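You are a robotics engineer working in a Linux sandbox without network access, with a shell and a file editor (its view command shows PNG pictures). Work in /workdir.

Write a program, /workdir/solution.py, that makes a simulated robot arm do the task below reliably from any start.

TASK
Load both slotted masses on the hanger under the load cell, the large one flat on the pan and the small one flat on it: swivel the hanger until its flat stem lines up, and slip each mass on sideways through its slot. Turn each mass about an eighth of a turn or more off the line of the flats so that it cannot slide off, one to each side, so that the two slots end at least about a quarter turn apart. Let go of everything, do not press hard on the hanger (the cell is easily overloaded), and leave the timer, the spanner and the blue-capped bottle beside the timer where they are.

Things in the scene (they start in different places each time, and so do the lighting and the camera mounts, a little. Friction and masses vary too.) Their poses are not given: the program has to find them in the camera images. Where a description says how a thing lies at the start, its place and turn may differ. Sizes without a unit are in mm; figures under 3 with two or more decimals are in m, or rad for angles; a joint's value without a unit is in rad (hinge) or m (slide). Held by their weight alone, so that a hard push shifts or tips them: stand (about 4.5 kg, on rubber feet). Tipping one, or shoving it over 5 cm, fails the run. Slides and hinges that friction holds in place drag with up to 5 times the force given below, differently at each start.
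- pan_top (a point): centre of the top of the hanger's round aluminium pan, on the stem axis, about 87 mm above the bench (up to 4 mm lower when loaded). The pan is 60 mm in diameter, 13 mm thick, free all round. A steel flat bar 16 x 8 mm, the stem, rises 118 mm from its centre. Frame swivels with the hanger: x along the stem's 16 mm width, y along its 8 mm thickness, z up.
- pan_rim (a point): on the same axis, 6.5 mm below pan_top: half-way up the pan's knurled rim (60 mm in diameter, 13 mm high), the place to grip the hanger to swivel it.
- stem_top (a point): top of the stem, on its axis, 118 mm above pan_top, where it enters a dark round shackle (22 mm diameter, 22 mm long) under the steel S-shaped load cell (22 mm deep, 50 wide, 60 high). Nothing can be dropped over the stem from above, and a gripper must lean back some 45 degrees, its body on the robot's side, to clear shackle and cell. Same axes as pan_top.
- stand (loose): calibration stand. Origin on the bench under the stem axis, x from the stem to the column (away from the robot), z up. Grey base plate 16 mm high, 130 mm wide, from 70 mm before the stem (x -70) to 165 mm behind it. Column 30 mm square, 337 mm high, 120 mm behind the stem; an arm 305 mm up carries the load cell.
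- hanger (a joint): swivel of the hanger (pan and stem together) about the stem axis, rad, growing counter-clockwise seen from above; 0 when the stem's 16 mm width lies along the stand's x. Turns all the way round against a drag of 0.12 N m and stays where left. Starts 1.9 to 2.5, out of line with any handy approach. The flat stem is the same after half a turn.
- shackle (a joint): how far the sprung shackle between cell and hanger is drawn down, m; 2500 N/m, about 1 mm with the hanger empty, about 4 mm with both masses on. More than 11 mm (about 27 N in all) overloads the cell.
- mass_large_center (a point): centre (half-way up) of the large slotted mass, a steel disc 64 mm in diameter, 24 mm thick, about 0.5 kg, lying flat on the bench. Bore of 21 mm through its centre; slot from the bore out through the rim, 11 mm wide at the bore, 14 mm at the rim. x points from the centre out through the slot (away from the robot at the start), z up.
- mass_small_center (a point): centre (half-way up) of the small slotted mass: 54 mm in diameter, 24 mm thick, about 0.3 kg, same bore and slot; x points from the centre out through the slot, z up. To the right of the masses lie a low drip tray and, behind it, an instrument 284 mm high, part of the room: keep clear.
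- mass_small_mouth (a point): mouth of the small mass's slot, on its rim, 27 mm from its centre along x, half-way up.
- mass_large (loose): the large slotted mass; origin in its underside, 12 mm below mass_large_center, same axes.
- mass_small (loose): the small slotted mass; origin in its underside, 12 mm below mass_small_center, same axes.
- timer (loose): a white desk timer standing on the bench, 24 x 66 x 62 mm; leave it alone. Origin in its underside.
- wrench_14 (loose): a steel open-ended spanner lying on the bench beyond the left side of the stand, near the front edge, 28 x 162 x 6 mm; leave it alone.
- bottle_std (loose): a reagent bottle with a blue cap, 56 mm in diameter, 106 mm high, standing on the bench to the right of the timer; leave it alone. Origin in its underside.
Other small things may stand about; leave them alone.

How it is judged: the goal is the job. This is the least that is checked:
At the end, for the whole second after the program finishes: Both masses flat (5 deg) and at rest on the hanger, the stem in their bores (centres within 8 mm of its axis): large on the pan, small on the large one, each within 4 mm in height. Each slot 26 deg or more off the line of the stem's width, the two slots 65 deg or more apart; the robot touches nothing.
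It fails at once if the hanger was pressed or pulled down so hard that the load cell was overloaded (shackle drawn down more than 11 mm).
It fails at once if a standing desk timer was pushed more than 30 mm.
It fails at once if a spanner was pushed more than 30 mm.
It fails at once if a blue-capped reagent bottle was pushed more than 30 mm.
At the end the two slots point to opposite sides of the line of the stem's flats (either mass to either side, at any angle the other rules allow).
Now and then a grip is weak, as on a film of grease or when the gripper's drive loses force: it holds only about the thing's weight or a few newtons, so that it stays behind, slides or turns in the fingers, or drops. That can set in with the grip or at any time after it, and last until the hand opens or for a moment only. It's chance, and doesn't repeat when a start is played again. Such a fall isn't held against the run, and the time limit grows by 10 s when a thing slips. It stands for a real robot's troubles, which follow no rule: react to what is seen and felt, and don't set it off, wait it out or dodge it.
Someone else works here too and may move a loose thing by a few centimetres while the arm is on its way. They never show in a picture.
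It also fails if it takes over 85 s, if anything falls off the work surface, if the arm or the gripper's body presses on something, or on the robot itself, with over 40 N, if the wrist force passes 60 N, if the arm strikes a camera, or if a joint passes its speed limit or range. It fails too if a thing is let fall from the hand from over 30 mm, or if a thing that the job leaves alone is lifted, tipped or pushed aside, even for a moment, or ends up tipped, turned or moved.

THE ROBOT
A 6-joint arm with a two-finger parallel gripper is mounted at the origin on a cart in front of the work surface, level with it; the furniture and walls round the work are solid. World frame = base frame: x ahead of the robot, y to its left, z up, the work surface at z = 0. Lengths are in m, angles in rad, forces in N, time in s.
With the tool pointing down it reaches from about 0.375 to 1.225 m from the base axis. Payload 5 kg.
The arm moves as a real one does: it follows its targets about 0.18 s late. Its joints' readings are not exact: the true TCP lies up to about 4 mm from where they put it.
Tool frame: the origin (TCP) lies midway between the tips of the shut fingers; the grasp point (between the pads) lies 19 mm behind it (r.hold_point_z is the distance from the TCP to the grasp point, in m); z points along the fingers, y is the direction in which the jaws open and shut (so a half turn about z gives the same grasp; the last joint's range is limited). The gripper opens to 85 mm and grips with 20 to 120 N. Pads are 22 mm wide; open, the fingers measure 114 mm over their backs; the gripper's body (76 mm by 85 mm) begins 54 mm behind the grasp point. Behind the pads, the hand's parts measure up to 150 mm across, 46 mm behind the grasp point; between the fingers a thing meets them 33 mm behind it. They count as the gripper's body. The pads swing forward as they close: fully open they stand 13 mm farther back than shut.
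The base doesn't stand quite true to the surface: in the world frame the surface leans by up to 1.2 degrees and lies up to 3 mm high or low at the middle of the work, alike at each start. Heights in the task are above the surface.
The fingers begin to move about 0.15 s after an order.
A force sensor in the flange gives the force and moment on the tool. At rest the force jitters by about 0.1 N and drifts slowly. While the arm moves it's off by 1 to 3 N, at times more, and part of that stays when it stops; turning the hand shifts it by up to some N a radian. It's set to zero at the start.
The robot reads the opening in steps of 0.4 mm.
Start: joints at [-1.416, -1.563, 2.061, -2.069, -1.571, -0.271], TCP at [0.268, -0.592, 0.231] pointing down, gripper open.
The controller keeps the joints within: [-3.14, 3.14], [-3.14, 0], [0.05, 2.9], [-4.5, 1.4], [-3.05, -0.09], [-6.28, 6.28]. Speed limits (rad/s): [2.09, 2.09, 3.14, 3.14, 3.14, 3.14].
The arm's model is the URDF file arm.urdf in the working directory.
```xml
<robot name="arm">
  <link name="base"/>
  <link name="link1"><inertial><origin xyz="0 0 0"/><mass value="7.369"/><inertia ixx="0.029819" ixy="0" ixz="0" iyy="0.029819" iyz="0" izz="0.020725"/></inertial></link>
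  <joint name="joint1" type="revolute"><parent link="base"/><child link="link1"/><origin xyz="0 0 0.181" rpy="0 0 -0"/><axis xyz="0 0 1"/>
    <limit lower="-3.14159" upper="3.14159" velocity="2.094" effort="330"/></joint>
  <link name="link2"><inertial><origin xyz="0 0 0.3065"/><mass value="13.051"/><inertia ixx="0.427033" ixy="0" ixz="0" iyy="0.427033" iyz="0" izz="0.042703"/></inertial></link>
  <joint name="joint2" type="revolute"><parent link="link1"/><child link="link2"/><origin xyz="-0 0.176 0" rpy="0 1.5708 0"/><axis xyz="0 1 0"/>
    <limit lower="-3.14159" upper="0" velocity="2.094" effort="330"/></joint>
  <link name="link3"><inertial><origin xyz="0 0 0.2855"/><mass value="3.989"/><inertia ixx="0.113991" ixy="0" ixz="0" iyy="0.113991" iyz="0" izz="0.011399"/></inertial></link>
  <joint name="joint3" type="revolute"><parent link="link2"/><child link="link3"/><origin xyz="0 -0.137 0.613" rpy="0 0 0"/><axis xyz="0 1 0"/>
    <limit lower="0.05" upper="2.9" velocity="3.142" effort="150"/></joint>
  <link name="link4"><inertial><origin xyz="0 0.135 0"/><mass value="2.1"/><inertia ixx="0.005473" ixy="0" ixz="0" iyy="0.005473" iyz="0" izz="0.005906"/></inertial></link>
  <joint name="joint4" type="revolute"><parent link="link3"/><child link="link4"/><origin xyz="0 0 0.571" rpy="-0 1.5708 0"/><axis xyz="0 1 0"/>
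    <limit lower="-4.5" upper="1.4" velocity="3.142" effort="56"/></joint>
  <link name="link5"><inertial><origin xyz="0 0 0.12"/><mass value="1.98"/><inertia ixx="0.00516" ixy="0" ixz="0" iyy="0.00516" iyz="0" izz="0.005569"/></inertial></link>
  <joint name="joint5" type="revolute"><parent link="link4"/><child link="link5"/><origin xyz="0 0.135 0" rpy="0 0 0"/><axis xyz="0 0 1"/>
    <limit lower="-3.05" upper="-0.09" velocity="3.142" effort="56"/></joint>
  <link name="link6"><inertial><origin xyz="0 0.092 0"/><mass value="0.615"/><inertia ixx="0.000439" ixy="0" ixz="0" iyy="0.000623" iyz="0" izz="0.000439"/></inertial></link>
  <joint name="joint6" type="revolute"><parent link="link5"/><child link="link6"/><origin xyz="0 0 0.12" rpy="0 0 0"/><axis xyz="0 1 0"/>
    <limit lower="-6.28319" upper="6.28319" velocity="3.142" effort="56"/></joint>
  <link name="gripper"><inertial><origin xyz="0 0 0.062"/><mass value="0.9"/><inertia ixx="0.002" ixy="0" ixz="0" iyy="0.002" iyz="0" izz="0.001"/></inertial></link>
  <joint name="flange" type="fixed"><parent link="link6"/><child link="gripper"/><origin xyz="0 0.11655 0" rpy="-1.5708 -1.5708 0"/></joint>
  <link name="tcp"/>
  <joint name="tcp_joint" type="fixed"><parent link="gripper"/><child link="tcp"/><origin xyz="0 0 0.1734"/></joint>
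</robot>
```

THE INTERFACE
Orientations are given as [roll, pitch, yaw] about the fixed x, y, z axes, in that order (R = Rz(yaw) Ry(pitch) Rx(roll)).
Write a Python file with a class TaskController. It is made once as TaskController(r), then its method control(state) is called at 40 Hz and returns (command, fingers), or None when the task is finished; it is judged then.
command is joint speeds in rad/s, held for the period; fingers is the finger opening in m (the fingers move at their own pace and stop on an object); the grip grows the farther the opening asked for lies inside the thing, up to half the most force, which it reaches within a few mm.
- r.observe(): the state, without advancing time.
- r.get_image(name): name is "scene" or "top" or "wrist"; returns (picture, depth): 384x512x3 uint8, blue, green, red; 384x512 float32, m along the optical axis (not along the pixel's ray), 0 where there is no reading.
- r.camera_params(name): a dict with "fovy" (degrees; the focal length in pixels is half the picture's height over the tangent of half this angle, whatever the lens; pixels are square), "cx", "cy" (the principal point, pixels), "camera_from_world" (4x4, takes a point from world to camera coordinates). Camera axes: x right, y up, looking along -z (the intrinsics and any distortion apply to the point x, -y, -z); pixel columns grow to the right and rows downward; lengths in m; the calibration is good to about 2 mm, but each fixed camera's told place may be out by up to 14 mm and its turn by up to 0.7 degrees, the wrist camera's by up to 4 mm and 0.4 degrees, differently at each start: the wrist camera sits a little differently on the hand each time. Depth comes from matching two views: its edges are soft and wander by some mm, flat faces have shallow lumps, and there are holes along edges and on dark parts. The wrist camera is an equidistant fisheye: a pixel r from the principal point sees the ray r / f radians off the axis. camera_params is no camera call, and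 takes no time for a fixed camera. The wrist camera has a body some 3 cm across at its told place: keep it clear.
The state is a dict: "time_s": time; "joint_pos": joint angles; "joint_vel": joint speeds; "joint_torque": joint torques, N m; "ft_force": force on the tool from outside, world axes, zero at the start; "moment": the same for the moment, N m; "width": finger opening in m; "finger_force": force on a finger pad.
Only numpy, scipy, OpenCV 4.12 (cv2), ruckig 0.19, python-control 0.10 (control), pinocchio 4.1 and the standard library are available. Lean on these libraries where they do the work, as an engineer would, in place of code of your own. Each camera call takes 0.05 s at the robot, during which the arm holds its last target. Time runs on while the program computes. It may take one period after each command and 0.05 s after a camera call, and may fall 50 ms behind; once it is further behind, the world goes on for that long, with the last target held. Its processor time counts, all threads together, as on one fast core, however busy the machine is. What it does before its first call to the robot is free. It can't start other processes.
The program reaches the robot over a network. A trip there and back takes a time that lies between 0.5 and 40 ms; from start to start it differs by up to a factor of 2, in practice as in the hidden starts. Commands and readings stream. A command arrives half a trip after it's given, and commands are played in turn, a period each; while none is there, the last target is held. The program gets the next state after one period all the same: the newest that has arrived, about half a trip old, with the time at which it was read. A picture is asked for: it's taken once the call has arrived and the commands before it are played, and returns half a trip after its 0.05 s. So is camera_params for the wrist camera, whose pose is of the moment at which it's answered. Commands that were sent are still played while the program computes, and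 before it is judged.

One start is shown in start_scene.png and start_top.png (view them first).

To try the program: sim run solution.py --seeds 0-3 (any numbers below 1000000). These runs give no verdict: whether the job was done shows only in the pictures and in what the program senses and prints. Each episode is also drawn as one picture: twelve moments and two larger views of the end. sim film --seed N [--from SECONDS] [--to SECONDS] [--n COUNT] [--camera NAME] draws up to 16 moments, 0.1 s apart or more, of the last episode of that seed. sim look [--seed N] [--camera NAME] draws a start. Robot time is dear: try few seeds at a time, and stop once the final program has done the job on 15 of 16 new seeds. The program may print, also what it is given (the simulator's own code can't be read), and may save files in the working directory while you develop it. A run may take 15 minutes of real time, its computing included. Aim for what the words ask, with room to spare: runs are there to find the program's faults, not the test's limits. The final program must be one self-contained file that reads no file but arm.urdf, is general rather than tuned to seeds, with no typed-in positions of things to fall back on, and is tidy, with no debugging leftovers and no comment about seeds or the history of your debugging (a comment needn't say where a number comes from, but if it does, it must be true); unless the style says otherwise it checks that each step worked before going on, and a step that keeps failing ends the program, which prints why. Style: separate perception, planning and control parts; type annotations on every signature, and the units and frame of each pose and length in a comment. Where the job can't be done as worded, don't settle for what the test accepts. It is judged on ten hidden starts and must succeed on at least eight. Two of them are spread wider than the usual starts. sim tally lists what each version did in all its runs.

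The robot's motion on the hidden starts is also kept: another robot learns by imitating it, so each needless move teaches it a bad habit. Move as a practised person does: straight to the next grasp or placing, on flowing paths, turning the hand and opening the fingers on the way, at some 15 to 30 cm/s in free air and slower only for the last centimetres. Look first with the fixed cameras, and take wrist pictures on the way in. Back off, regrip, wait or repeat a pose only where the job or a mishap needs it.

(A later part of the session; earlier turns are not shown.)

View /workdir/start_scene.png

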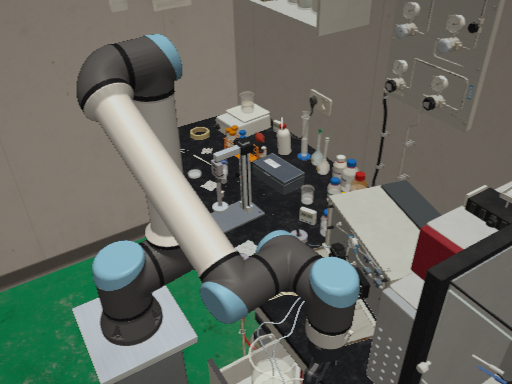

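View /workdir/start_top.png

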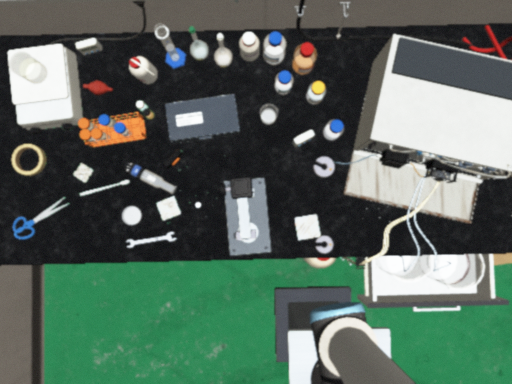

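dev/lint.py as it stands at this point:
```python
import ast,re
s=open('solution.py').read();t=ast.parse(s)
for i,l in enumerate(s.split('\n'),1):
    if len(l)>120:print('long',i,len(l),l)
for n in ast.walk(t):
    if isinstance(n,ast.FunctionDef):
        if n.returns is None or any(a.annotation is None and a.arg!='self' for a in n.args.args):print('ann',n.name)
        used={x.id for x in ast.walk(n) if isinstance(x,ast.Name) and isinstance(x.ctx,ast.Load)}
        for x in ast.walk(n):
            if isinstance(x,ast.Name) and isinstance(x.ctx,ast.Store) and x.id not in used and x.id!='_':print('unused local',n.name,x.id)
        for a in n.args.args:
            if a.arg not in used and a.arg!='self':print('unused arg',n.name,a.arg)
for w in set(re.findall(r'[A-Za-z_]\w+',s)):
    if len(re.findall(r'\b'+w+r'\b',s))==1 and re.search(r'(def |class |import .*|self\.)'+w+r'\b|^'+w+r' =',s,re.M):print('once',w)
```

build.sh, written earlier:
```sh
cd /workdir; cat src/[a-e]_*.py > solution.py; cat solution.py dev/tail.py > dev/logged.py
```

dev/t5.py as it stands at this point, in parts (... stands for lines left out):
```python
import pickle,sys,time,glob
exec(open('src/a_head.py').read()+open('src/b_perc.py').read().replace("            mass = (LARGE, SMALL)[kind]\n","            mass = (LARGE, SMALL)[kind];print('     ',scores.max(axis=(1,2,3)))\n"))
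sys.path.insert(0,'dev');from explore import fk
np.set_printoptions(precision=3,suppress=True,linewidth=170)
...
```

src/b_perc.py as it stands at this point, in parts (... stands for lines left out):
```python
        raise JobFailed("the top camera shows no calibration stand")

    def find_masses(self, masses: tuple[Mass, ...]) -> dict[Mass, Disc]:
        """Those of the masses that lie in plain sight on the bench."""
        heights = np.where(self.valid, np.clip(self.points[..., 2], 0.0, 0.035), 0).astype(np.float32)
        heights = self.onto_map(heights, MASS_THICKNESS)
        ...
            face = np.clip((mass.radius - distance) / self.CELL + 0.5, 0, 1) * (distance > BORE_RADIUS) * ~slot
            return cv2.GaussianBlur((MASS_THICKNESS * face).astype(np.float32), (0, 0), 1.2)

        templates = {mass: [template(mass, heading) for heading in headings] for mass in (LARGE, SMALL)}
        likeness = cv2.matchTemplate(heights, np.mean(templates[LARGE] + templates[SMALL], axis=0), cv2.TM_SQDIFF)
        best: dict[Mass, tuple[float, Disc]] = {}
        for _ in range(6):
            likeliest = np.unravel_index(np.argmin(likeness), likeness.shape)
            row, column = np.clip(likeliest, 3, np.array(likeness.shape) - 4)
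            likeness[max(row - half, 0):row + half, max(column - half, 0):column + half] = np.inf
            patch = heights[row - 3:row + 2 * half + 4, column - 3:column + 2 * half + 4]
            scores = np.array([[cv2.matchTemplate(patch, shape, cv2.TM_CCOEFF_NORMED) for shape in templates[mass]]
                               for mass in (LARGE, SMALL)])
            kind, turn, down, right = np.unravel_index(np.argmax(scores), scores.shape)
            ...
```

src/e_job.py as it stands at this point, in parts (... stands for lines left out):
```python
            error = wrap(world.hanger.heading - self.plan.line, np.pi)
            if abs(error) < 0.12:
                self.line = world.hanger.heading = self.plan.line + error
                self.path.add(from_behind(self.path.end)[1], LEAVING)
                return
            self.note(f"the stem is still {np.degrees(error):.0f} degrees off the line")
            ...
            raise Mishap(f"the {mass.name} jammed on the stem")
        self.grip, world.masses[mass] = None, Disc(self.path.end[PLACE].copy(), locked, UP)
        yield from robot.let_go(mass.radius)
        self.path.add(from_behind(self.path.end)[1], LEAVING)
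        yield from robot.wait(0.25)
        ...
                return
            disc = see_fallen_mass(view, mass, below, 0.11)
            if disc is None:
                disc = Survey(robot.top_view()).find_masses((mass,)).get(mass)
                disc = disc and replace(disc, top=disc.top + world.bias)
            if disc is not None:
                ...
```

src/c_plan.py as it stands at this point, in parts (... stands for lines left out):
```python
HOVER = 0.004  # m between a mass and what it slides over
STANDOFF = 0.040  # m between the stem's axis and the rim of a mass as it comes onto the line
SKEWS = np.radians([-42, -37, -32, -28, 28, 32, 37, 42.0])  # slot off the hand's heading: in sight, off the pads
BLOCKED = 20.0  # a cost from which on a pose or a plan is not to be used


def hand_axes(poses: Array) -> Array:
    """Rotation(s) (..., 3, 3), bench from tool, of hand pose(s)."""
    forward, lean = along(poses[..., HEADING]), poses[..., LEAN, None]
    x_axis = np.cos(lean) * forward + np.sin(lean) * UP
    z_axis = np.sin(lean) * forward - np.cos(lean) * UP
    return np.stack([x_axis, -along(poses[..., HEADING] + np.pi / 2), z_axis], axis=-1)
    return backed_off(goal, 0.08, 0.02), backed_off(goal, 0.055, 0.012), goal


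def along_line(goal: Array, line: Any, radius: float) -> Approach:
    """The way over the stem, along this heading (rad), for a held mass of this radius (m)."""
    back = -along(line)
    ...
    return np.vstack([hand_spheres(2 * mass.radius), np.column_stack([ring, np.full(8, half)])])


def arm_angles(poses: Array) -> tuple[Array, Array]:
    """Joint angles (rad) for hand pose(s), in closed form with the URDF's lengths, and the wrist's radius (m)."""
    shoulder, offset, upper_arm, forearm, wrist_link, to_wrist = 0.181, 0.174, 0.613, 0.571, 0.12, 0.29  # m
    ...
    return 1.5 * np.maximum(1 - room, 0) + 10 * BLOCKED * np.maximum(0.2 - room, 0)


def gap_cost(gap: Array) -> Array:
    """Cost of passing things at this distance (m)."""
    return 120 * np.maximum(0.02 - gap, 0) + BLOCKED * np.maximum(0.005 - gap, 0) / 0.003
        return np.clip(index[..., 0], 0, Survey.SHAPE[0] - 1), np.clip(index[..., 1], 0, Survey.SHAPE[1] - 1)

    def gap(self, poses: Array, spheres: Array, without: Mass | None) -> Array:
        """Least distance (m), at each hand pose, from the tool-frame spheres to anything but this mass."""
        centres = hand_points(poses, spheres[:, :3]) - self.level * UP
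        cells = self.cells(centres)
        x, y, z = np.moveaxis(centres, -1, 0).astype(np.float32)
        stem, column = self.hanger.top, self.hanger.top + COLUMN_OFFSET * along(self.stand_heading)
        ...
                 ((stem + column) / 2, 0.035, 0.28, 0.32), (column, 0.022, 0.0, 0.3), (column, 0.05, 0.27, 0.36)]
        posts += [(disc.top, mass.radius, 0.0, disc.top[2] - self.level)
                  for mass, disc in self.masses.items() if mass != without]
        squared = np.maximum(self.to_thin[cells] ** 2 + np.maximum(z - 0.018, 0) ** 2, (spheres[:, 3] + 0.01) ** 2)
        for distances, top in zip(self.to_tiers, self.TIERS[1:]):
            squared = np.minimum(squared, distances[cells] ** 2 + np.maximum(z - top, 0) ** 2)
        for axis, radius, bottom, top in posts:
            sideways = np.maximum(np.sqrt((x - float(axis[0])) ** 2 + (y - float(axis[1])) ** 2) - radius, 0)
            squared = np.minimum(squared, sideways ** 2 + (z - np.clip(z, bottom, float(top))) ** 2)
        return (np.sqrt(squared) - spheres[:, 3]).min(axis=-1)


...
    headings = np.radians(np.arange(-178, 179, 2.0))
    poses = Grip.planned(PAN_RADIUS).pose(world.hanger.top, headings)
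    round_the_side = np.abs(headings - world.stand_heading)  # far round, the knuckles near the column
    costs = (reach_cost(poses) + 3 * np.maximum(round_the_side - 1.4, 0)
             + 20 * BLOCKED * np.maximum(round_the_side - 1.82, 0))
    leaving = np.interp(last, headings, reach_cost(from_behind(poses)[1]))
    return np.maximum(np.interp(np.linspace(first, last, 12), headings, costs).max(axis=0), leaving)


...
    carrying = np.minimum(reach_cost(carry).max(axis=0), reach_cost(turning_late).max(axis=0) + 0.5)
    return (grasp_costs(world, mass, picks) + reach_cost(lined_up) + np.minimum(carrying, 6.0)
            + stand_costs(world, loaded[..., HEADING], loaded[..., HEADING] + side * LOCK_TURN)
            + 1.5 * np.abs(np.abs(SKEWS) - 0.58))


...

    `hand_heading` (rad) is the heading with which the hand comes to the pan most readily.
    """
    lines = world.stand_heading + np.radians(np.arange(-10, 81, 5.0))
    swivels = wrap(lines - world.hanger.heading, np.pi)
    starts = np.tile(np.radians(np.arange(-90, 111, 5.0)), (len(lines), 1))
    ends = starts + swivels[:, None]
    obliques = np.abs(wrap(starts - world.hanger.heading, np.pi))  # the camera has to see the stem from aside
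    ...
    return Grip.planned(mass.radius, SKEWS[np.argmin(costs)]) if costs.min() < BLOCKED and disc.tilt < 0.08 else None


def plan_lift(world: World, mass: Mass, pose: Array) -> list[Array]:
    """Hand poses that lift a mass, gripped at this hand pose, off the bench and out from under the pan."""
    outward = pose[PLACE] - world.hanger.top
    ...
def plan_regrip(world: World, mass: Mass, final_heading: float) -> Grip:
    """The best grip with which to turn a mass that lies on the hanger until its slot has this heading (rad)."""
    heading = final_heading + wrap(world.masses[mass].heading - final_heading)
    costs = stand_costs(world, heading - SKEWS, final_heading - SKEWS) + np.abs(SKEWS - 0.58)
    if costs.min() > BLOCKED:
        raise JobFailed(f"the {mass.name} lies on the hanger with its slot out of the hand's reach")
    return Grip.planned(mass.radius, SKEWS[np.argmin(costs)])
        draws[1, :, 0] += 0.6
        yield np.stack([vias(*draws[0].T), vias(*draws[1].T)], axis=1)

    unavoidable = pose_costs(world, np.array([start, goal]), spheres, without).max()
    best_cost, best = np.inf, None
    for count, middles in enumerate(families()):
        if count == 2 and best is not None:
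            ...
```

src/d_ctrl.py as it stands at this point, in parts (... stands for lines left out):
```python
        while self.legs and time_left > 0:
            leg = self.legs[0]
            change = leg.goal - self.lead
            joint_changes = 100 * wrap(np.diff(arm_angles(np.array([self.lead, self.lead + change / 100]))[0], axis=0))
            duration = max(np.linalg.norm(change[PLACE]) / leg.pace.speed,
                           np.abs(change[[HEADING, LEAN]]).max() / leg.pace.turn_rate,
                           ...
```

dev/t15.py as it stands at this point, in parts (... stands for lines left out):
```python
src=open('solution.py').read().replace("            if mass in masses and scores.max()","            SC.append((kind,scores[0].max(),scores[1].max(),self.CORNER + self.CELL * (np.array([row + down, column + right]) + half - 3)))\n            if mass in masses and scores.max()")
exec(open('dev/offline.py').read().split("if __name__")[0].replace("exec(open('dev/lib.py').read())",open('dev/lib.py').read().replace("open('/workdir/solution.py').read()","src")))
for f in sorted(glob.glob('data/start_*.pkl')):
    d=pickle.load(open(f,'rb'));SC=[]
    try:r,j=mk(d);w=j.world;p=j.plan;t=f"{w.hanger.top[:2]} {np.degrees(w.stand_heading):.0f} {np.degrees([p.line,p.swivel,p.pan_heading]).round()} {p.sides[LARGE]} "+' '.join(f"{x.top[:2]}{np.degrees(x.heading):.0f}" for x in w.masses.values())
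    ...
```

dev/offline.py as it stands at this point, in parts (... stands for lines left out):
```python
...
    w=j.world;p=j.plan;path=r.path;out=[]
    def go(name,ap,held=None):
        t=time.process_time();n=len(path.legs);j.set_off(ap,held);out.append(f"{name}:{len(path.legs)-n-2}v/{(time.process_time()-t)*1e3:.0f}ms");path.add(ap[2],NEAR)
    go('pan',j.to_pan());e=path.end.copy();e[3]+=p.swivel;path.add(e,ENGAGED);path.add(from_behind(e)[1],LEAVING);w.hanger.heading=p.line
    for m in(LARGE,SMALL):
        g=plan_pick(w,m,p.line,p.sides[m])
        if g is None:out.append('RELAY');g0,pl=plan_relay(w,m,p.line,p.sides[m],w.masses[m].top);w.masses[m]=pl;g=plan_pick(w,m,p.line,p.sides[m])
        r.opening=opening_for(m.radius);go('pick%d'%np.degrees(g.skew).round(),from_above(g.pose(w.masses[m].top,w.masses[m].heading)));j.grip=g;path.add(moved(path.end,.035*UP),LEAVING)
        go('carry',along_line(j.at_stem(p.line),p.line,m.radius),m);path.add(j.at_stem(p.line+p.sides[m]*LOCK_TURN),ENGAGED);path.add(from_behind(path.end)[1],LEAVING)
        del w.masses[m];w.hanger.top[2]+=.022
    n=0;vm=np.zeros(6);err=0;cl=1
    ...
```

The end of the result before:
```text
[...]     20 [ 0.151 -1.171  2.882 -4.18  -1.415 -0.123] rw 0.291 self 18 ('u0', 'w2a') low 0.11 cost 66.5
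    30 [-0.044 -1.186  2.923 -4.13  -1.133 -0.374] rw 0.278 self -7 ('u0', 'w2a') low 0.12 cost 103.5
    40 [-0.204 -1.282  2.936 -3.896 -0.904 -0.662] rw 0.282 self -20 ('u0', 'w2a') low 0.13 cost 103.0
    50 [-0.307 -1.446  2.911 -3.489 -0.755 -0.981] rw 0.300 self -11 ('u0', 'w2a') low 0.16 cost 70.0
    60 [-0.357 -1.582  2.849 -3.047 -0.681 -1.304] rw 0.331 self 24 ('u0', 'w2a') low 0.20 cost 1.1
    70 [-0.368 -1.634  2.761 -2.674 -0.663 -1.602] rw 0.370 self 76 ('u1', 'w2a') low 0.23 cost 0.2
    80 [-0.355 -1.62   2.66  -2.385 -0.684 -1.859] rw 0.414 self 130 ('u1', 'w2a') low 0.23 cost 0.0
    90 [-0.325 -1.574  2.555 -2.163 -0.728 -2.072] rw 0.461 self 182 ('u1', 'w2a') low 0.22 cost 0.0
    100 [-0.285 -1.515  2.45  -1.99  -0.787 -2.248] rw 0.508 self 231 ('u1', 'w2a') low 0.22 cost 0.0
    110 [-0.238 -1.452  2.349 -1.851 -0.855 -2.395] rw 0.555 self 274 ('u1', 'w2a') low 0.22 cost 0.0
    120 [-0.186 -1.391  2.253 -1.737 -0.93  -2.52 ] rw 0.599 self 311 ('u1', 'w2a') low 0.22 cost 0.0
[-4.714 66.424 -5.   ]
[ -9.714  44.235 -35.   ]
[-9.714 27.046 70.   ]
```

```bash
cd /workdir && python - <<'E'
F=['src/b_perc.py','src/c_plan.py','src/d_ctrl.py','src/e_job.py']
def sub(a,b,k=1):
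    n=0
    for f in F:
        s=open(f).read();n+=s.count(a);open(f,'w').write(s.replace(a,b))
    assert n==k,(a,n)
def between(f,a,b,new):
    s=open(f).read();i=s.index(a);j=s.index(b,i) if b else len(s);open(f,'w').write(s[:i]+new+s[j:])
# joint identification of the masses
sub('''        """Those of the masses that lie in plain sight on the bench."""''','''        """Those of the masses that lie in plain sight on the bench, told apart by which pairing fits best."""''')
sub('''        templates = {mass: [template(mass, heading) for heading in headings] for mass in (LARGE, SMALL)}
        likeness = cv2.matchTemplate(heights, np.mean(templates[LARGE] + templates[SMALL], axis=0), cv2.TM_SQDIFF)
        best: dict[Mass, tuple[float, Disc]] = {}
''','''        templates = np.array([[template(mass, heading) for heading in headings] for mass in masses])
        likeness = cv2.matchTemplate(heights, templates.mean(axis=(0, 1)), cv2.TM_SQDIFF)
        spots: list[dict[Mass, tuple[float, Disc]]] = []  # at each likely spot, how well and how each mass fits
''')
between(F[0],"            scores = np.array([[cv2.matchTemplate(patch",None,'''            spots.append({})
            for mass, shapes in zip(masses, templates):
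                scores = np.array([cv2.matchTemplate(patch, shape, cv2.TM_CCOEFF_NORMED) for shape in shapes])
                turn, down, right = np.unravel_index(np.argmax(scores), scores.shape)
                place = self.CORNER + self.CELL * (np.array([row + down, column + right]) + half - 3)
                top = np.append(place, self.level + MASS_THICKNESS)
                spots[-1][mass] = scores.max(), Disc(top, float(headings[turn]), UP)
        least = 0.87
        pairings = [[spot[mass] for mass, spot in zip(masses, chosen)]
                    for chosen in itertools.permutations(spots, len(masses))]
        best = max(pairings, key=lambda pairing: sum(max(score, least) for score, _ in pairing))
        return {mass: disc for mass, (score, disc) in zip(masses, best) if score > least}
''')
sub("find_masses((mass,)).get(mass)","find_masses(tuple(world.masses)).get(mass)")
# arm model
between(F[1],"def arm_angles(","def gap_cost(",'''def arm_angles(poses: Array) -> Array:
    """Joint angles (rad) for hand pose(s), in closed form."""
    wrist = hand_points(poses, np.array([[0.0, 0.0, -WRIST_TO_TCP]]))[..., 0, :]
    outward = np.sqrt(np.maximum(wrist[..., 0] ** 2 + wrist[..., 1] ** 2 - WRIST_OFFSET ** 2, 1e-6))
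    base = np.arctan2(wrist[..., 1], wrist[..., 0]) - np.arctan2(WRIST_OFFSET, outward)
    lean, swing = poses[..., LEAN], poses[..., HEADING] - base
    pitch = np.arctan2(np.sin(lean) * np.cos(swing), np.cos(lean))
    x, z = outward - WRIST_LINK * np.cos(pitch), wrist[..., 2] - WRIST_LINK * np.sin(pitch) - SHOULDER_HEIGHT
    elbow = np.arccos(np.clip((x ** 2 + z ** 2 - UPPER_ARM ** 2 - FOREARM ** 2) / (2 * UPPER_ARM * FOREARM), -1, 1))
    lift = -np.arctan2(z, x) - np.arctan2(FOREARM * np.sin(elbow), UPPER_ARM + FOREARM * np.cos(elbow))
    yaw = np.arcsin(np.sin(lean) * np.sin(swing)) - np.pi / 2
    roll = -np.arctan2(np.cos(pitch) * np.sin(swing),
                       np.cos(pitch) * np.cos(lean) * np.cos(swing) + np.sin(pitch) * np.sin(lean))
    return np.stack([base, lift, elbow, -np.pi / 2 - pitch - lift - elbow, yaw, roll], axis=-1)


def link_directions(angles: Array) -> Array:
    """Directions of upper arm, forearm and wrist link in the arm's own plane, as complex numbers: outward + i up."""
    return np.moveaxis(np.exp(-1j * np.cumsum(angles[..., 1:4], axis=-1)) * [1, 1, -1j], -1, 0)


def forearm_centres(poses: Array) -> Array:
    """Centres (m, shape (..., n, 3)) of FOREARM_SPHERES with the hand at the pose(s)."""
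    angles = arm_angles(poses)
    upper, fore, _ = link_directions(angles)[..., None]
    in_plane = UPPER_ARM * upper + (FOREARM - FOREARM_SPHERES[:, 0]) * fore
    level = (in_plane.real + 1j * FOREARM_SPHERES[:, 1]) * np.exp(1j * angles[..., :1])
    return np.stack([level.real, level.imag, in_plane.imag + SHOULDER_HEIGHT], axis=-1)


def reach_cost(poses: Array) -> Array:
    """Cost of hand pose(s) for nearing the limits of joints 3 and 4, or folding the wrist against the arm."""
    angles = arm_angles(poses)
    upper, fore, link = link_directions(angles)
    joint = UPPER_ARM * upper + FOREARM * fore  # m from the shoulder: joint 4
    heel = (joint - 0.03 * link) / upper  # m, along + i across the upper arm: the back of the wrist's housing
    gap = np.minimum.reduce([np.abs(heel) - 0.124, np.abs(heel - np.maximum(heel.real, 0)) - 0.106,
                             np.hypot(joint.real, np.maximum(joint.imag - 0.03, 0)) - 0.128])  # m
    room = np.minimum.reduce([(2.9 - angles[..., 2]) / 0.15, (angles[..., 3] + 4.5) / 0.35, (gap - 0.008) / 0.07])
    return 1.5 * np.maximum(1 - room, 0) + 10 * BLOCKED * np.maximum(0.2 - room, 0)


''')
sub("arm_angles(np.array([self.lead, self.lead + change / 100]))[0]","arm_angles(np.array([self.lead, self.lead + change / 100]))")
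between(F[1],"SKEWS = ","BLOCKED =",'''SKEWS = np.radians([-42, -37, -32, -28, -18, 0, 18, 28, 32, 37, 42.0])  # of a held mass's slot off the hand's heading
SKEW_COSTS = 1.5 * np.abs(np.abs(SKEWS) - 0.58) + 3.0 * (np.abs(SKEWS) < 0.45)  # near zero, the stem hides the slot
''')
sub('''not to be used
''','''not to be used

SHOULDER_HEIGHT, UPPER_ARM, FOREARM = 0.181, 0.613, 0.571  # m, from the URDF
WRIST_OFFSET, WRIST_LINK, WRIST_TO_TCP = 0.174, 0.12, 0.29  # m, from the URDF
# Spheres about the forearm's end: how far back from joint 4, how far left of the base's axis, radius (m).
FOREARM_SPHERES = np.array([[0.2, 0.039, 0.05], [0.1, 0.039, 0.05], [0, 0.03, 0.058], [0, 0.1, 0.058], [0, 0.174, 0.058]])
''')
sub("+ 1.5 * np.abs(np.abs(SKEWS) - 0.58))","+ SKEW_COSTS)")
sub('''from the tool-frame spheres to anything but this mass."""
        centres = hand_points(poses, spheres[:, :3]) - self.level * UP
''','''from forearm and tool-frame spheres to anything but this mass."""
        centres = np.concatenate([hand_points(poses, spheres[:, :3]), forearm_centres(poses)], axis=-2) - self.level * UP
        radii = np.concatenate([spheres[:, 3], FOREARM_SPHERES[:, 2]])
''')
sub("(spheres[:, 3] + 0.01) ** 2","(radii + 0.01) ** 2")
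sub("(np.sqrt(squared) - spheres[:, 3])","(np.sqrt(squared) - radii)")
# retreats
sub('''def along_line(''','''def retreats(poses: Array) -> tuple[Array, Array]:
    """Hand poses (way, ..., 8) to which the open hand can draw back from a disc on the hanger, and their costs.

    Straight back is best; where the arm has no room for that, the hand rises and may turn as it goes.
    """
    ways = [(0.055, 0.012, 0.0, 0.0), (0.035, 0.035, 0.0, 0.3), (0.035, 0.035, 0.3, 0.6), (0.035, 0.035, -0.3, 0.6)]
    ends = np.array([backed_off(poses + turn * np.eye(8)[HEADING], back, up) for back, up, turn, _ in ways])
    return ends, np.array([reach_cost(end) + way[3] for end, way in zip(ends, ways)])


def along_line(''')
between(F[1],"    costs = (reach_cost(poses) + 3","    return np.maximum(np.interp",'''    costs = (pose_costs(world, poses, np.empty((0, 4)), None) + 3 * np.maximum(round_the_side - 1.4, 0)
             + 20 * BLOCKED * np.maximum(round_the_side - 2.0, 0))
    leaving = np.interp(last, headings, retreats(poses)[1].min(axis=0))
''')
sub('''def plan_lift(''','''def plan_retreat(pose: Array) -> Array:
    """The hand pose to which to draw back after letting go of the pan, or of a mass on it, at this hand pose."""
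    ends, costs = retreats(pose)
    return ends[np.argmin(costs)]


def plan_lift(''')
sub("self.path.add(from_behind(self.path.end)[1], LEAVING)","self.path.add(plan_retreat(self.path.end), LEAVING)",3)
sub("np.arange(-10, 81, 5.0)","np.arange(-10, 91, 5.0)")
sub("np.arange(-90, 111, 5.0)","np.arange(-60, 121, 5.0)")
sub("+ np.abs(SKEWS - 0.58)\n","+ SKEW_COSTS + 0.5 * (SKEWS < 0)\n")
sub('''    unavoidable = pose_costs(world, np.array([start, goal]), spheres, without).max()
''','''    at_ends = pose_costs(world, np.array([start, goal]), spheres, without)
    if at_ends[1] > 3 * BLOCKED:
        raise JobFailed("the arm has no room where the hand has to go")
    unavoidable = at_ends.max()
''')
E
sh dev/build.sh; python dev/lint.py
sed -i 's/path.add(from_behind(e)\[1\],LEAVING)/path.add(plan_retreat(e),LEAVING)/; s/path.add(from_behind(path.end)\[1\],LEAVING)/path.add(plan_retreat(path.end),LEAVING)/' dev/offline.py
cat > dev/t17.py <<'E'
exec(open('dev/offline.py').read().split("if __name__")[0])
rng=np.random.default_rng(0)
for i in range(6):
    p=Grip.planned(.03).pose(rng.uniform([.45,0,.05],[.6,.3,.15]),rng.uniform(-1,1.8));q=arm_angles(p);reach.fk(q)
    u,f,l=link_directions(q);j=UPPER_ARM*u+FOREARM*f;h=(j-.03*l)/u
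    print(forearm_centres(p)[-1]*1e3,reach.da.oMi[5].translation*1e3,reach.clear(q)[0],abs(h)-.124,abs(h-max(h.real,0))-.106)
E
export OMP_NUM_THREADS=1; python dev/t17.py
cat > dev/t15.py <<'E'
exec(open('dev/offline.py').read().split("if __name__")[0])
for f in sorted(glob.glob('data/start_*.pkl')):
  d=pickle.load(open(f,'rb'))
  for st in(1.9,2.5):
    try:
        r,j=mk(d);w=j.world;p0=j.plan;w.correct(Disc(w.hanger.top+[-.013,-.007,0],w.stand_heading+st,UP));t=time.process_time();p=j.plan=plan_job(w,p0.pan_heading);t=time.process_time()-t
        print(f[-8:-4],f"{w.hanger.top[:2]} {np.degrees(w.stand_heading):.0f} {np.degrees([p.line,p.swivel,p.pan_heading,p0.pan_heading]).round()} {p.sides[LARGE]} {t*1e3:.0f}ms",end=' ');print(dry(r,j))
    except JobFailed as e:print(f[-8:-4],'FAIL',e)
E
python dev/t15.py | sed 's#/[0-9]*ms##g'
```

```text
long 575 122 FOREARM_SPHERES = np.array([[0.2, 0.039, 0.05], [0.1, 0.039, 0.05], [0, 0.03, 0.058], [0, 0.1, 0.058], [0, 0.174, 0.058]])
long 794 121         centres = np.concatenate([hand_points(poses, spheres[:, :3]), forearm_centres(poses)], axis=-2) - self.level * UP
once annotations
once numpy
once TaskController
once pinocchio
[316.17  237.621 162.874] [316.17  237.621 162.873] (np.float64(0.20204749082116308), 'u1', 'w2a') 0.206259824018167 0.20198702536801333
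[354.322 108.031 229.186] [354.322 108.031 229.185] (np.float64(0.17449903085399499), 'u1', 'w2a') 0.1775881125566477 0.17426027567721253
[311.299 398.475 293.271] [311.299 398.475 293.269] (np.float64(0.29303417995564535), 'u1', 'w2a') 0.3345322247831531 0.2930281974745449
[313.569 127.251 195.84 ] [313.569 127.251 195.839] (np.float64(0.14717381986113198), 'u0', 'w2a') 0.14717062868411973 0.15267429277653471
[291.009 133.826 152.489] [291.009 133.826 152.488] (np.float64(0.13111982592684307), 'u0', 'w2a') 0.13111643914369348 0.13908447877197017
[235.575 -25.725 308.202] [235.575 -25.725 308.202] (np.float64(0.05915361409832977), 'u1', 'w2a') 0.0636077156513708 0.058815214829073606
.309 [0.539 0.248] -12 [ 78. -19.  70.  70.] 1 123ms pan:0v pick32:0v carry:0v pick32:0v carry:0v T 13.2 v 0.56(j6) err 0.0 self 72
.309 [0.539 0.248] -12 [ 78. -53.  70.  70.] 1 124ms pan:0v pick32:1v carry:0v pick32:0v carry:0v T 14.4 v 0.56(j4) err 0.0 self 70
.884 [0.515 0.345] 3 [ 93. -19.  75.  75.] 1 140ms pan:0v pick37:0v carry:0v pick32:0v carry:0v T 15.2 v 0.55(j4) err 0.0 self 63
.884 [0.515 0.345] 3 [ 93. -53.  75.  75.] 1 142ms pan:0v pick37:1v carry:0v pick32:0v carry:0v T 16.2 v 0.56(j4) err 0.0 self 67
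.528 [0.524 0.371] -10 [ 80. -19.  70.  70.] 1 146ms pan:0v pick42:0v carry:0v pick28:0v carry:0v T 15.5 v 0.52(j4) err 0.0 self 55
.528 [0.524 0.371] -10 [ 80. -53.  70.  70.] 1 140ms pan:0v pick42:1v carry:0v pick28:0v carry:0v T 16.4 v 0.55(j1) err 0.0 self 55
.570 [0.475 0.38 ] 9 [ 64. -54.  80.  80.] 1 103ms pan:0v pick28:1v carry:1v pick-32:0v carry:0v T 16.7 v 0.57(j4) err 0.0 self 41
.570 [0.475 0.38 ] 9 [ 84. -68.  80.  80.] 1 93ms pan:0v pick28:1v carry:0v pick-28:0v carry:0v T 16.9 v 0.56(j4) err 0.0 self 30
.264 [0.457 0.359] -10 [ 80. -19.  70.  80.] 1 114ms pan:1v pick32:0v carry:1v pick28:0v carry:0v T 16.0 v 0.56(j4) err 0.0 self 28
.264 [0.457 0.359] -10 [ 80. -53.  80.  80.] 1 107ms pan:0v pick32:1v carry:1v pick28:0v carry:0v T 16.9 v 0.56(j4) err 0.0 self 29
.314 [0.483 0.4  ] -4 [ 51. -54.  75.  75.] -1 123ms pan:0v pick-28:1v carry:0v pick37:1v carry:0v T 17.9 v 0.56(j4) err 0.0 self 36
.314 [0.483 0.4  ] -4 [ 51. -88.  75.  75.] -1 83ms pan:0v pick-28:1v carry:0v pick37:1v carry:0v T 18.8 v 0.55(j1) err 0.0 self 36
.114 [0.544 0.375] -6 [ 84. -19.  75.  75.] 1 133ms pan:0v pick37:0v carry:0v pick28:0v carry:0v T 16.3 v 0.56(j4) err 0.0 self 67
.114 [0.544 0.375] -6 [ 84. -53.  75.  75.] 1 85ms pan:0v pick37:0v carry:0v pick28:0v carry:0v T 17.5 v 0.56(j4) err 0.0 self 26
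.240 [0.533 0.262] -4 [ 81. -24.  75.  75.] 1 117ms pan:0v pick32:0v carry:0v pick-28:0v carry:0v T 13.6 v 0.55(j4) err 0.0 self 89
.240 [0.533 0.262] -4 [26. 67.  0. 75.] 1 142ms pan:1v pick32:0v carry:1v pick-42:0v carry:0v T 15.9 v 0.56(j1) err 0.0 self 31
s105 [0.459 0.305] 0 [ 90. -19.  80.  90.] 1 97ms pan:0v pick28:0v carry:0v pick28:0v carry:0v T 15.1 v 0.55(j4) err 0.0 self 57
s105 [0.459 0.305] 0 [ 90. -53. 100.  90.] 1 89ms pan:0v pick28:0v carry:0v pick28:0v carry:0v T 15.8 v 0.56(j4) err 0.0 self 45
s106 [0.537 0.354] -0 [ 90. -19.  75.  75.] 1 123ms pan:0v pick32:0v carry:0v pick32:0v carry:0v T 16.6 v 0.53(j4) err 0.0 self 69
s106 [0.537 0.354] -0 [ 90. -53.  75.  75.] 1 99ms pan:0v pick32:1v carry:0v pick32:0v carry:0v T 17.7 v 0.56(j4) err 0.0 self 62
s200 [0.453 0.389] -7 [ 53. -49.  70.  80.] 1 90ms pan:1v pick42:1v carry:0v pick37:0v carry:0v T 16.7 v 0.55(j4) err 0.0 self 28
s200 [0.453 0.389] -7 [ 83. -53.  75.  80.] 1 93ms pan:0v pick42:1v carry:0v pick28:0v carry:0v T 16.4 v 0.55(j4) err 0.0 self 35
s201 [0.53  0.286] 1 [ 91. -19.  80.  80.] 1 137ms pan:0v pick42:0v carry:0v pick32:0v carry:0v T 15.5 v 0.54(j4) err 0.0 self 82
s201 [0.53  0.286] 1 [ 86. -58.  80.  80.] 1 102ms pan:0v pick37:1v carry:0v pick28:0v carry:0v T 16.7 v 0.56(j4) err 0.0 self 80
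s202 [0.533 0.323] 5 [ 80. -34.  75.  75.] 1 143ms pan:0v pick42:0v carry:0v pick28:0v carry:0v T 15.0 v 0.53(j4) err 0.0 self 73
s202 [0.533 0.323] 5 [ 85. -63.  75.  75.] 1 142ms pan:0v pick42:1v carry:0v pick28:0v carry:0v T 15.9 v 0.57(j4) err 0.0 self 82
s203 [0.52  0.344] -5 [ 85. -19.  75.  75.] 1 146ms pan:0v RELAY pick32:0v carry:0v pick28:0v carry:0v T 15.5 v 0.53(j4) err 0.0 self 74
s203 [0.52  0.344] -5 [ 85. -53.  75.  75.] 1 147ms pan:0v RELAY pick32:1v carry:0v pick28:0v carry:0v T 16.5 v 0.56(j4) err 0.0 self 74
s204 [0.536 0.341] -6 [ 49. -54.  75.  75.] 1 143ms pan:0v pick42:1v carry:0v pick-28:0v carry:0v T 16.9 v 0.55(j5) err 0.0 self 74
s204 [0.536 0.341] -6 [24. 67. 10. 75.] 1 141ms pan:1v pick42:0v carry:1v pick-37:0v carry:0v T 17.7 v 0.56(j4) err 0.0 self 30
s205 [0.535 0.395] -6 [ 84. -19.  70.  75.] 1 150ms pan:0v pick28:0v carry:0v pick28:0v carry:0v T 15.4 v 0.55(j4) err 0.0 self 54
s205 [0.535 0.395] -6 [ 84. -53.  75.  75.] 1 152ms pan:0v pick28:0v carry:0v pick28:0v carry:0v T 16.5 v 0.56(j4) err 0.0 self 28
s206 [0.525 0.355] -2 [ 88. -19.  75.  75.] 1 152ms pan:0v pick32:0v carry:0v pick42:0v carry:0v T 15.5 v 0.53(j4) err 0.0 self 54
s206 [0.525 0.355] -2 [ 88. -53.  75.  75.] 1 155ms pan:0v pick32:1v carry:0v pick42:0v carry:0v T 16.6 v 0.55(j4) err 0.0 self 60
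s207 [0.43  0.361] 2 [ 92. -19.  80.  90.] 1 153ms pan:0v pick28:0v carry:0v pick28:0v carry:0v T 15.5 v 0.55(j4) err 0.0 self 51
s207 [0.43  0.361] 2 [ 92. -53.  85.  90.] 1 156ms pan:0v pick28:1v carry:0v pick28:0v carry:0v T 16.6 v 0.55(j4) err 0.0 self 40
s208 [0.483 0.349] 1 [ 91. -19.  80.  80.] 1 152ms pan:0v pick37:0v carry:0v pick28:0v carry:0v T 14.3 v 0.54(j4) err 0.0 self 65
s208 [0.483 0.349] 1 [ 91. -53.  80.  80.] 1 155ms pan:0v pick37:1v carry:0v pick28:0v carry:0v T 15.2 v 0.54(j4) err 0.0 self 53
s209 [0.461 0.342] -11 [ 39. -59.  70.  70.] 1 155ms pan:0v pick42:1v carry:1v pick-37:0v carry:0v T 17.2 v 0.55(j4) err 0.0 self 25
s209 [0.461 0.342] -11 [ 44. -88.  70.  70.] 1 153ms pan:0v pick42:1v carry:1v pick-32:0v carry:0v T 17.7 v 0.55(j4) err 0.0 self 25
s210 [0.449 0.189] 4 [ -6.  61. -60.  65.] 1 157ms pan:1v pick42:2v carry:2v pick18:1v carry:2v T 23.0 v 0.60(j1) err 0.0 self 30
s210 [0.449 0.189] 4 [-6. 27. 65. 65.] 1 149ms pan:0v pick42:0v carry:2v pick18:1v carry:2v T 19.7 v 0.57(j4) err 0.0 self 32
s211 [0.469 0.381] 3 [ 93. -19.  80.  80.] 1 151ms pan:0v pick37:0v carry:0v RELAY pick32:0v carry:0v T 14.7 v 0.54(j4) err 0.0 self 52
s211 [0.469 0.381] 3 [ 93. -53.  80.  80.] 1 151ms pan:0v pick37:1v carry:0v RELAY pick32:0v carry:0v T 15.8 v 0.55(j4) err 0.0 self 52
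s212 [0.473 0.255] 8 [ 98. -19.  85.  85.] 1 152ms pan:0v pick28:0v carry:0v pick37:0v carry:0v T 14.2 v 0.56(j4) err 0.0 self 41
s212 [0.473 0.255] 8 [ 98. -53. 100.  85.] 1 153ms pan:0v pick28:0v carry:0v pick37:0v carry:0v T 15.3 v 0.56(j4) err 0.0 self 40
s213 [0.476 0.4  ] -2 [ 88. -19.  75.  75.] 1 151ms pan:0v pick42:0v carry:0v pick28:0v carry:0v T 15.4 v 0.53(j4) err 0.0 self 39
s213 [0.476 0.4  ] -2 [ 88. -53.  75.  75.] 1 147ms pan:0v pick42:1v carry:0v pick28:0v carry:0v T 16.2 v 0.55(j1) err 0.0 self 30
s214 [0.509 0.348] 9 [ 94. -24.  75.  75.] 1 151ms pan:0v pick28:1v carry:0v pick37:0v carry:0v T 15.8 v 0.54(j4) err 0.0 self 52
s214 [0.509 0.348] 9 [ 94. -58.  75.  75.] 1 153ms pan:0v pick28:1v carry:0v pick37:0v carry:0v T 16.9 v 0.56(j4) err 0.0 self 59
s215 [0.496 0.298] 8 [ 88. -29.  85.  75.] 1 154ms pan:0v pick32:0v carry:0v pick-28:0v carry:0v T 15.1 v 0.55(j4) err 0.0 self 56
s215 [0.496 0.298] 8 [ 83. -68.  75.  75.] 1 155ms pan:0v pick28:1v carry:0v pick-28:0v carry:0v T 16.4 v 0.55(j4) err 0.0 self 35
s216 [0.55  0.341] 3 [ 83. -29.  75.  75.] 1 146ms pan:0v pick42:0v carry:0v pick32:0v carry:0v T 14.3 v 0.55(j6) err 0.0 self 51
s216 [0.55  0.341] 3 [ 83. -63.  75.  75.] 1 147ms pan:0v pick42:0v carry:0v pick32:0v carry:0v T 15.2 v 0.55(j4) err 0.0 self 28
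s217 [0.531 0.369] 3 [ 93. -19.  75.  75.] 1 148ms pan:0v pick42:0v carry:0v pick42:0v carry:0v T 15.0 v 0.53(j4) err 0.0 self 64
s217 [0.531 0.369] 3 [ 93. -53.  75.  75.] 1 106ms pan:0v pick42:0v carry:0v pick42:0v carry:0v T 15.9 v 0.56(j4) err 0.0 self 64
s218 [0.51  0.358] 5 [ 60. -54.  75.  75.] 1 117ms pan:0v pick42:1v carry:0v pick-28:0v carry:0v T 15.6 v 0.55(j4) err 0.0 self 69
s218 [0.51  0.358] 5 [ 60. -88.  75.  75.] 1 160ms pan:0v pick42:1v carry:0v pick-28:0v carry:0v T 16.4 v 0.56(j1) err 0.0 self 69
s219 [0.456 0.361] 12 [102. -19.  90.  95.] 1 102ms pan:0v pick42:0v carry:0v pick28:0v carry:0v T 15.2 v 0.56(j6) err 0.0 self 53
s219 [0.456 0.361] 12 [ 97. -58.  95.  95.] 1 100ms pan:0v pick32:1v carry:0v pick-28:0v carry:0v T 16.9 v 0.56(j4) err 0.0 self 64
s220 [0.548 0.286] 10 [ 85. -34.  85.  75.] -1 99ms pan:0v pick18:0v carry:0v pick42:0v carry:0v T 14.9 v 0.56(j6) err 0.0 self 53
s220 [0.548 0.286] 10 [ 85. -68.  75.  75.] -1 106ms pan:0v pick18:0v carry:0v pick42:0v carry:0v T 16.3 v 0.56(j6) err 0.0 self 46
s221 [0.49  0.392] 4 [ 69. -44.  80.  80.] -1 151ms pan:0v pick-28:1v carry:0v pick42:0v carry:0v T 16.8 v 0.56(j4) err 0.0 self 61
s221 [0.49  0.392] 4 [ 69. -78.  80.  80.] -1 150ms pan:0v pick-28:1v carry:0v pick42:0v carry:0v T 17.6 v 0.56(j4) err 0.0 self 58
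s222 [0.492 0.372] 9 [ 99. -19.  80.  80.] 1 148ms pan:0v pick42:0v carry:0v pick28:0v carry:0v T 15.9 v 0.53(j4) err 0.0 self 59
s222 [0.492 0.372] 9 [ 99. -53.  80.  80.] 1 145ms pan:0v pick42:1v carry:0v pick28:0v carry:0v T 16.9 v 0.53(j4) err 0.0 self 59
s223 [0.555 0.302] -4 [ 86. -19.  75.  75.] 1 149ms pan:0v pick32:0v carry:0v pick32:0v carry:0v T 14.4 v 0.53(j4) err 0.0 self 72
s223 [0.555 0.302] -4 [ 86. -53.  75.  75.] 1 97ms pan:0v pick32:0v carry:0v pick32:0v carry:0v T 15.6 v 0.57(j4) err 0.0 self 28
s224 [0.486 0.336] -8 [ 47. -54.  70.  75.] 1 100ms pan:0v pick32:1v carry:0v pick-28:0v carry:0v T 16.8 v 0.56(j6) err 0.0 self 38
s224 [0.486 0.336] -8 [ 52. -83.  75.  75.] 1 126ms pan:0v pick37:1v carry:0v pick-28:0v carry:0v T 17.2 v 0.55(j1) err 0.0 self 45
s225 [0.506 0.348] -7 [ 48. -54.  70.  75.] -1 147ms pan:0v pick-28:1v carry:0v pick37:1v carry:0v T 16.7 v 0.56(j4) err 0.0 self 46
s225 [0.506 0.348] -7 [ 83. -53.  75.  75.] 1 146ms pan:0v pick28:1v carry:0v pick32:0v carry:0v T 16.2 v 0.56(j4) err 0.0 self 35
s226 [0.499 0.371] 7 [ 97. -19.  80.  80.] 1 144ms pan:0v pick42:0v carry:0v pick42:0v carry:0v T 14.7 v 0.53(j4) err 0.0 self 67
s226 [0.499 0.371] 7 [ 97. -53.  80.  80.] 1 156ms pan:0v pick42:1v carry:0v pick42:0v carry:0v T 15.7 v 0.56(j4) err 0.0 self 67
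s227 [0.546 0.209] -4 [ 71. -34.  70.  70.] -1 157ms pan:0v pick-37:0v carry:0v pick28:0v carry:0v T 14.3 v 0.56(j6) err 0.0 self 79
s227 [0.546 0.209] -4 [ 71. -68.  65.  70.] -1 160ms pan:0v pick-37:1v carry:0v pick28:0v carry:0v T 15.7 v 0.56(j6) err 0.0 self 55
s228 [0.528 0.399] -6 [ 54. -49.  75.  75.] -1 157ms pan:0v pick-28:0v carry:0v pick32:0v carry:0v T 17.2 v 0.55(j4) err 0.0 self 49
s228 [0.528 0.399] -6 [ 54. -83.  75.  75.] -1 159ms pan:0v pick-28:1v carry:0v pick32:0v carry:0v T 18.1 v 0.55(j4) err 0.0 self 69
s229 [0.452 0.386] -3 [ 87. -19.  75.  80.] 1 158ms pan:0v pick42:0v carry:0v pick28:0v carry:0v T 16.1 v 0.55(j4) err 0.0 self 33
s229 [0.452 0.386] -3 [ 87. -53.  80.  80.] 1 158ms pan:0v pick42:1v carry:0v pick28:0v carry:0v T 17.0 v 0.55(j4) err 0.0 self 49
```

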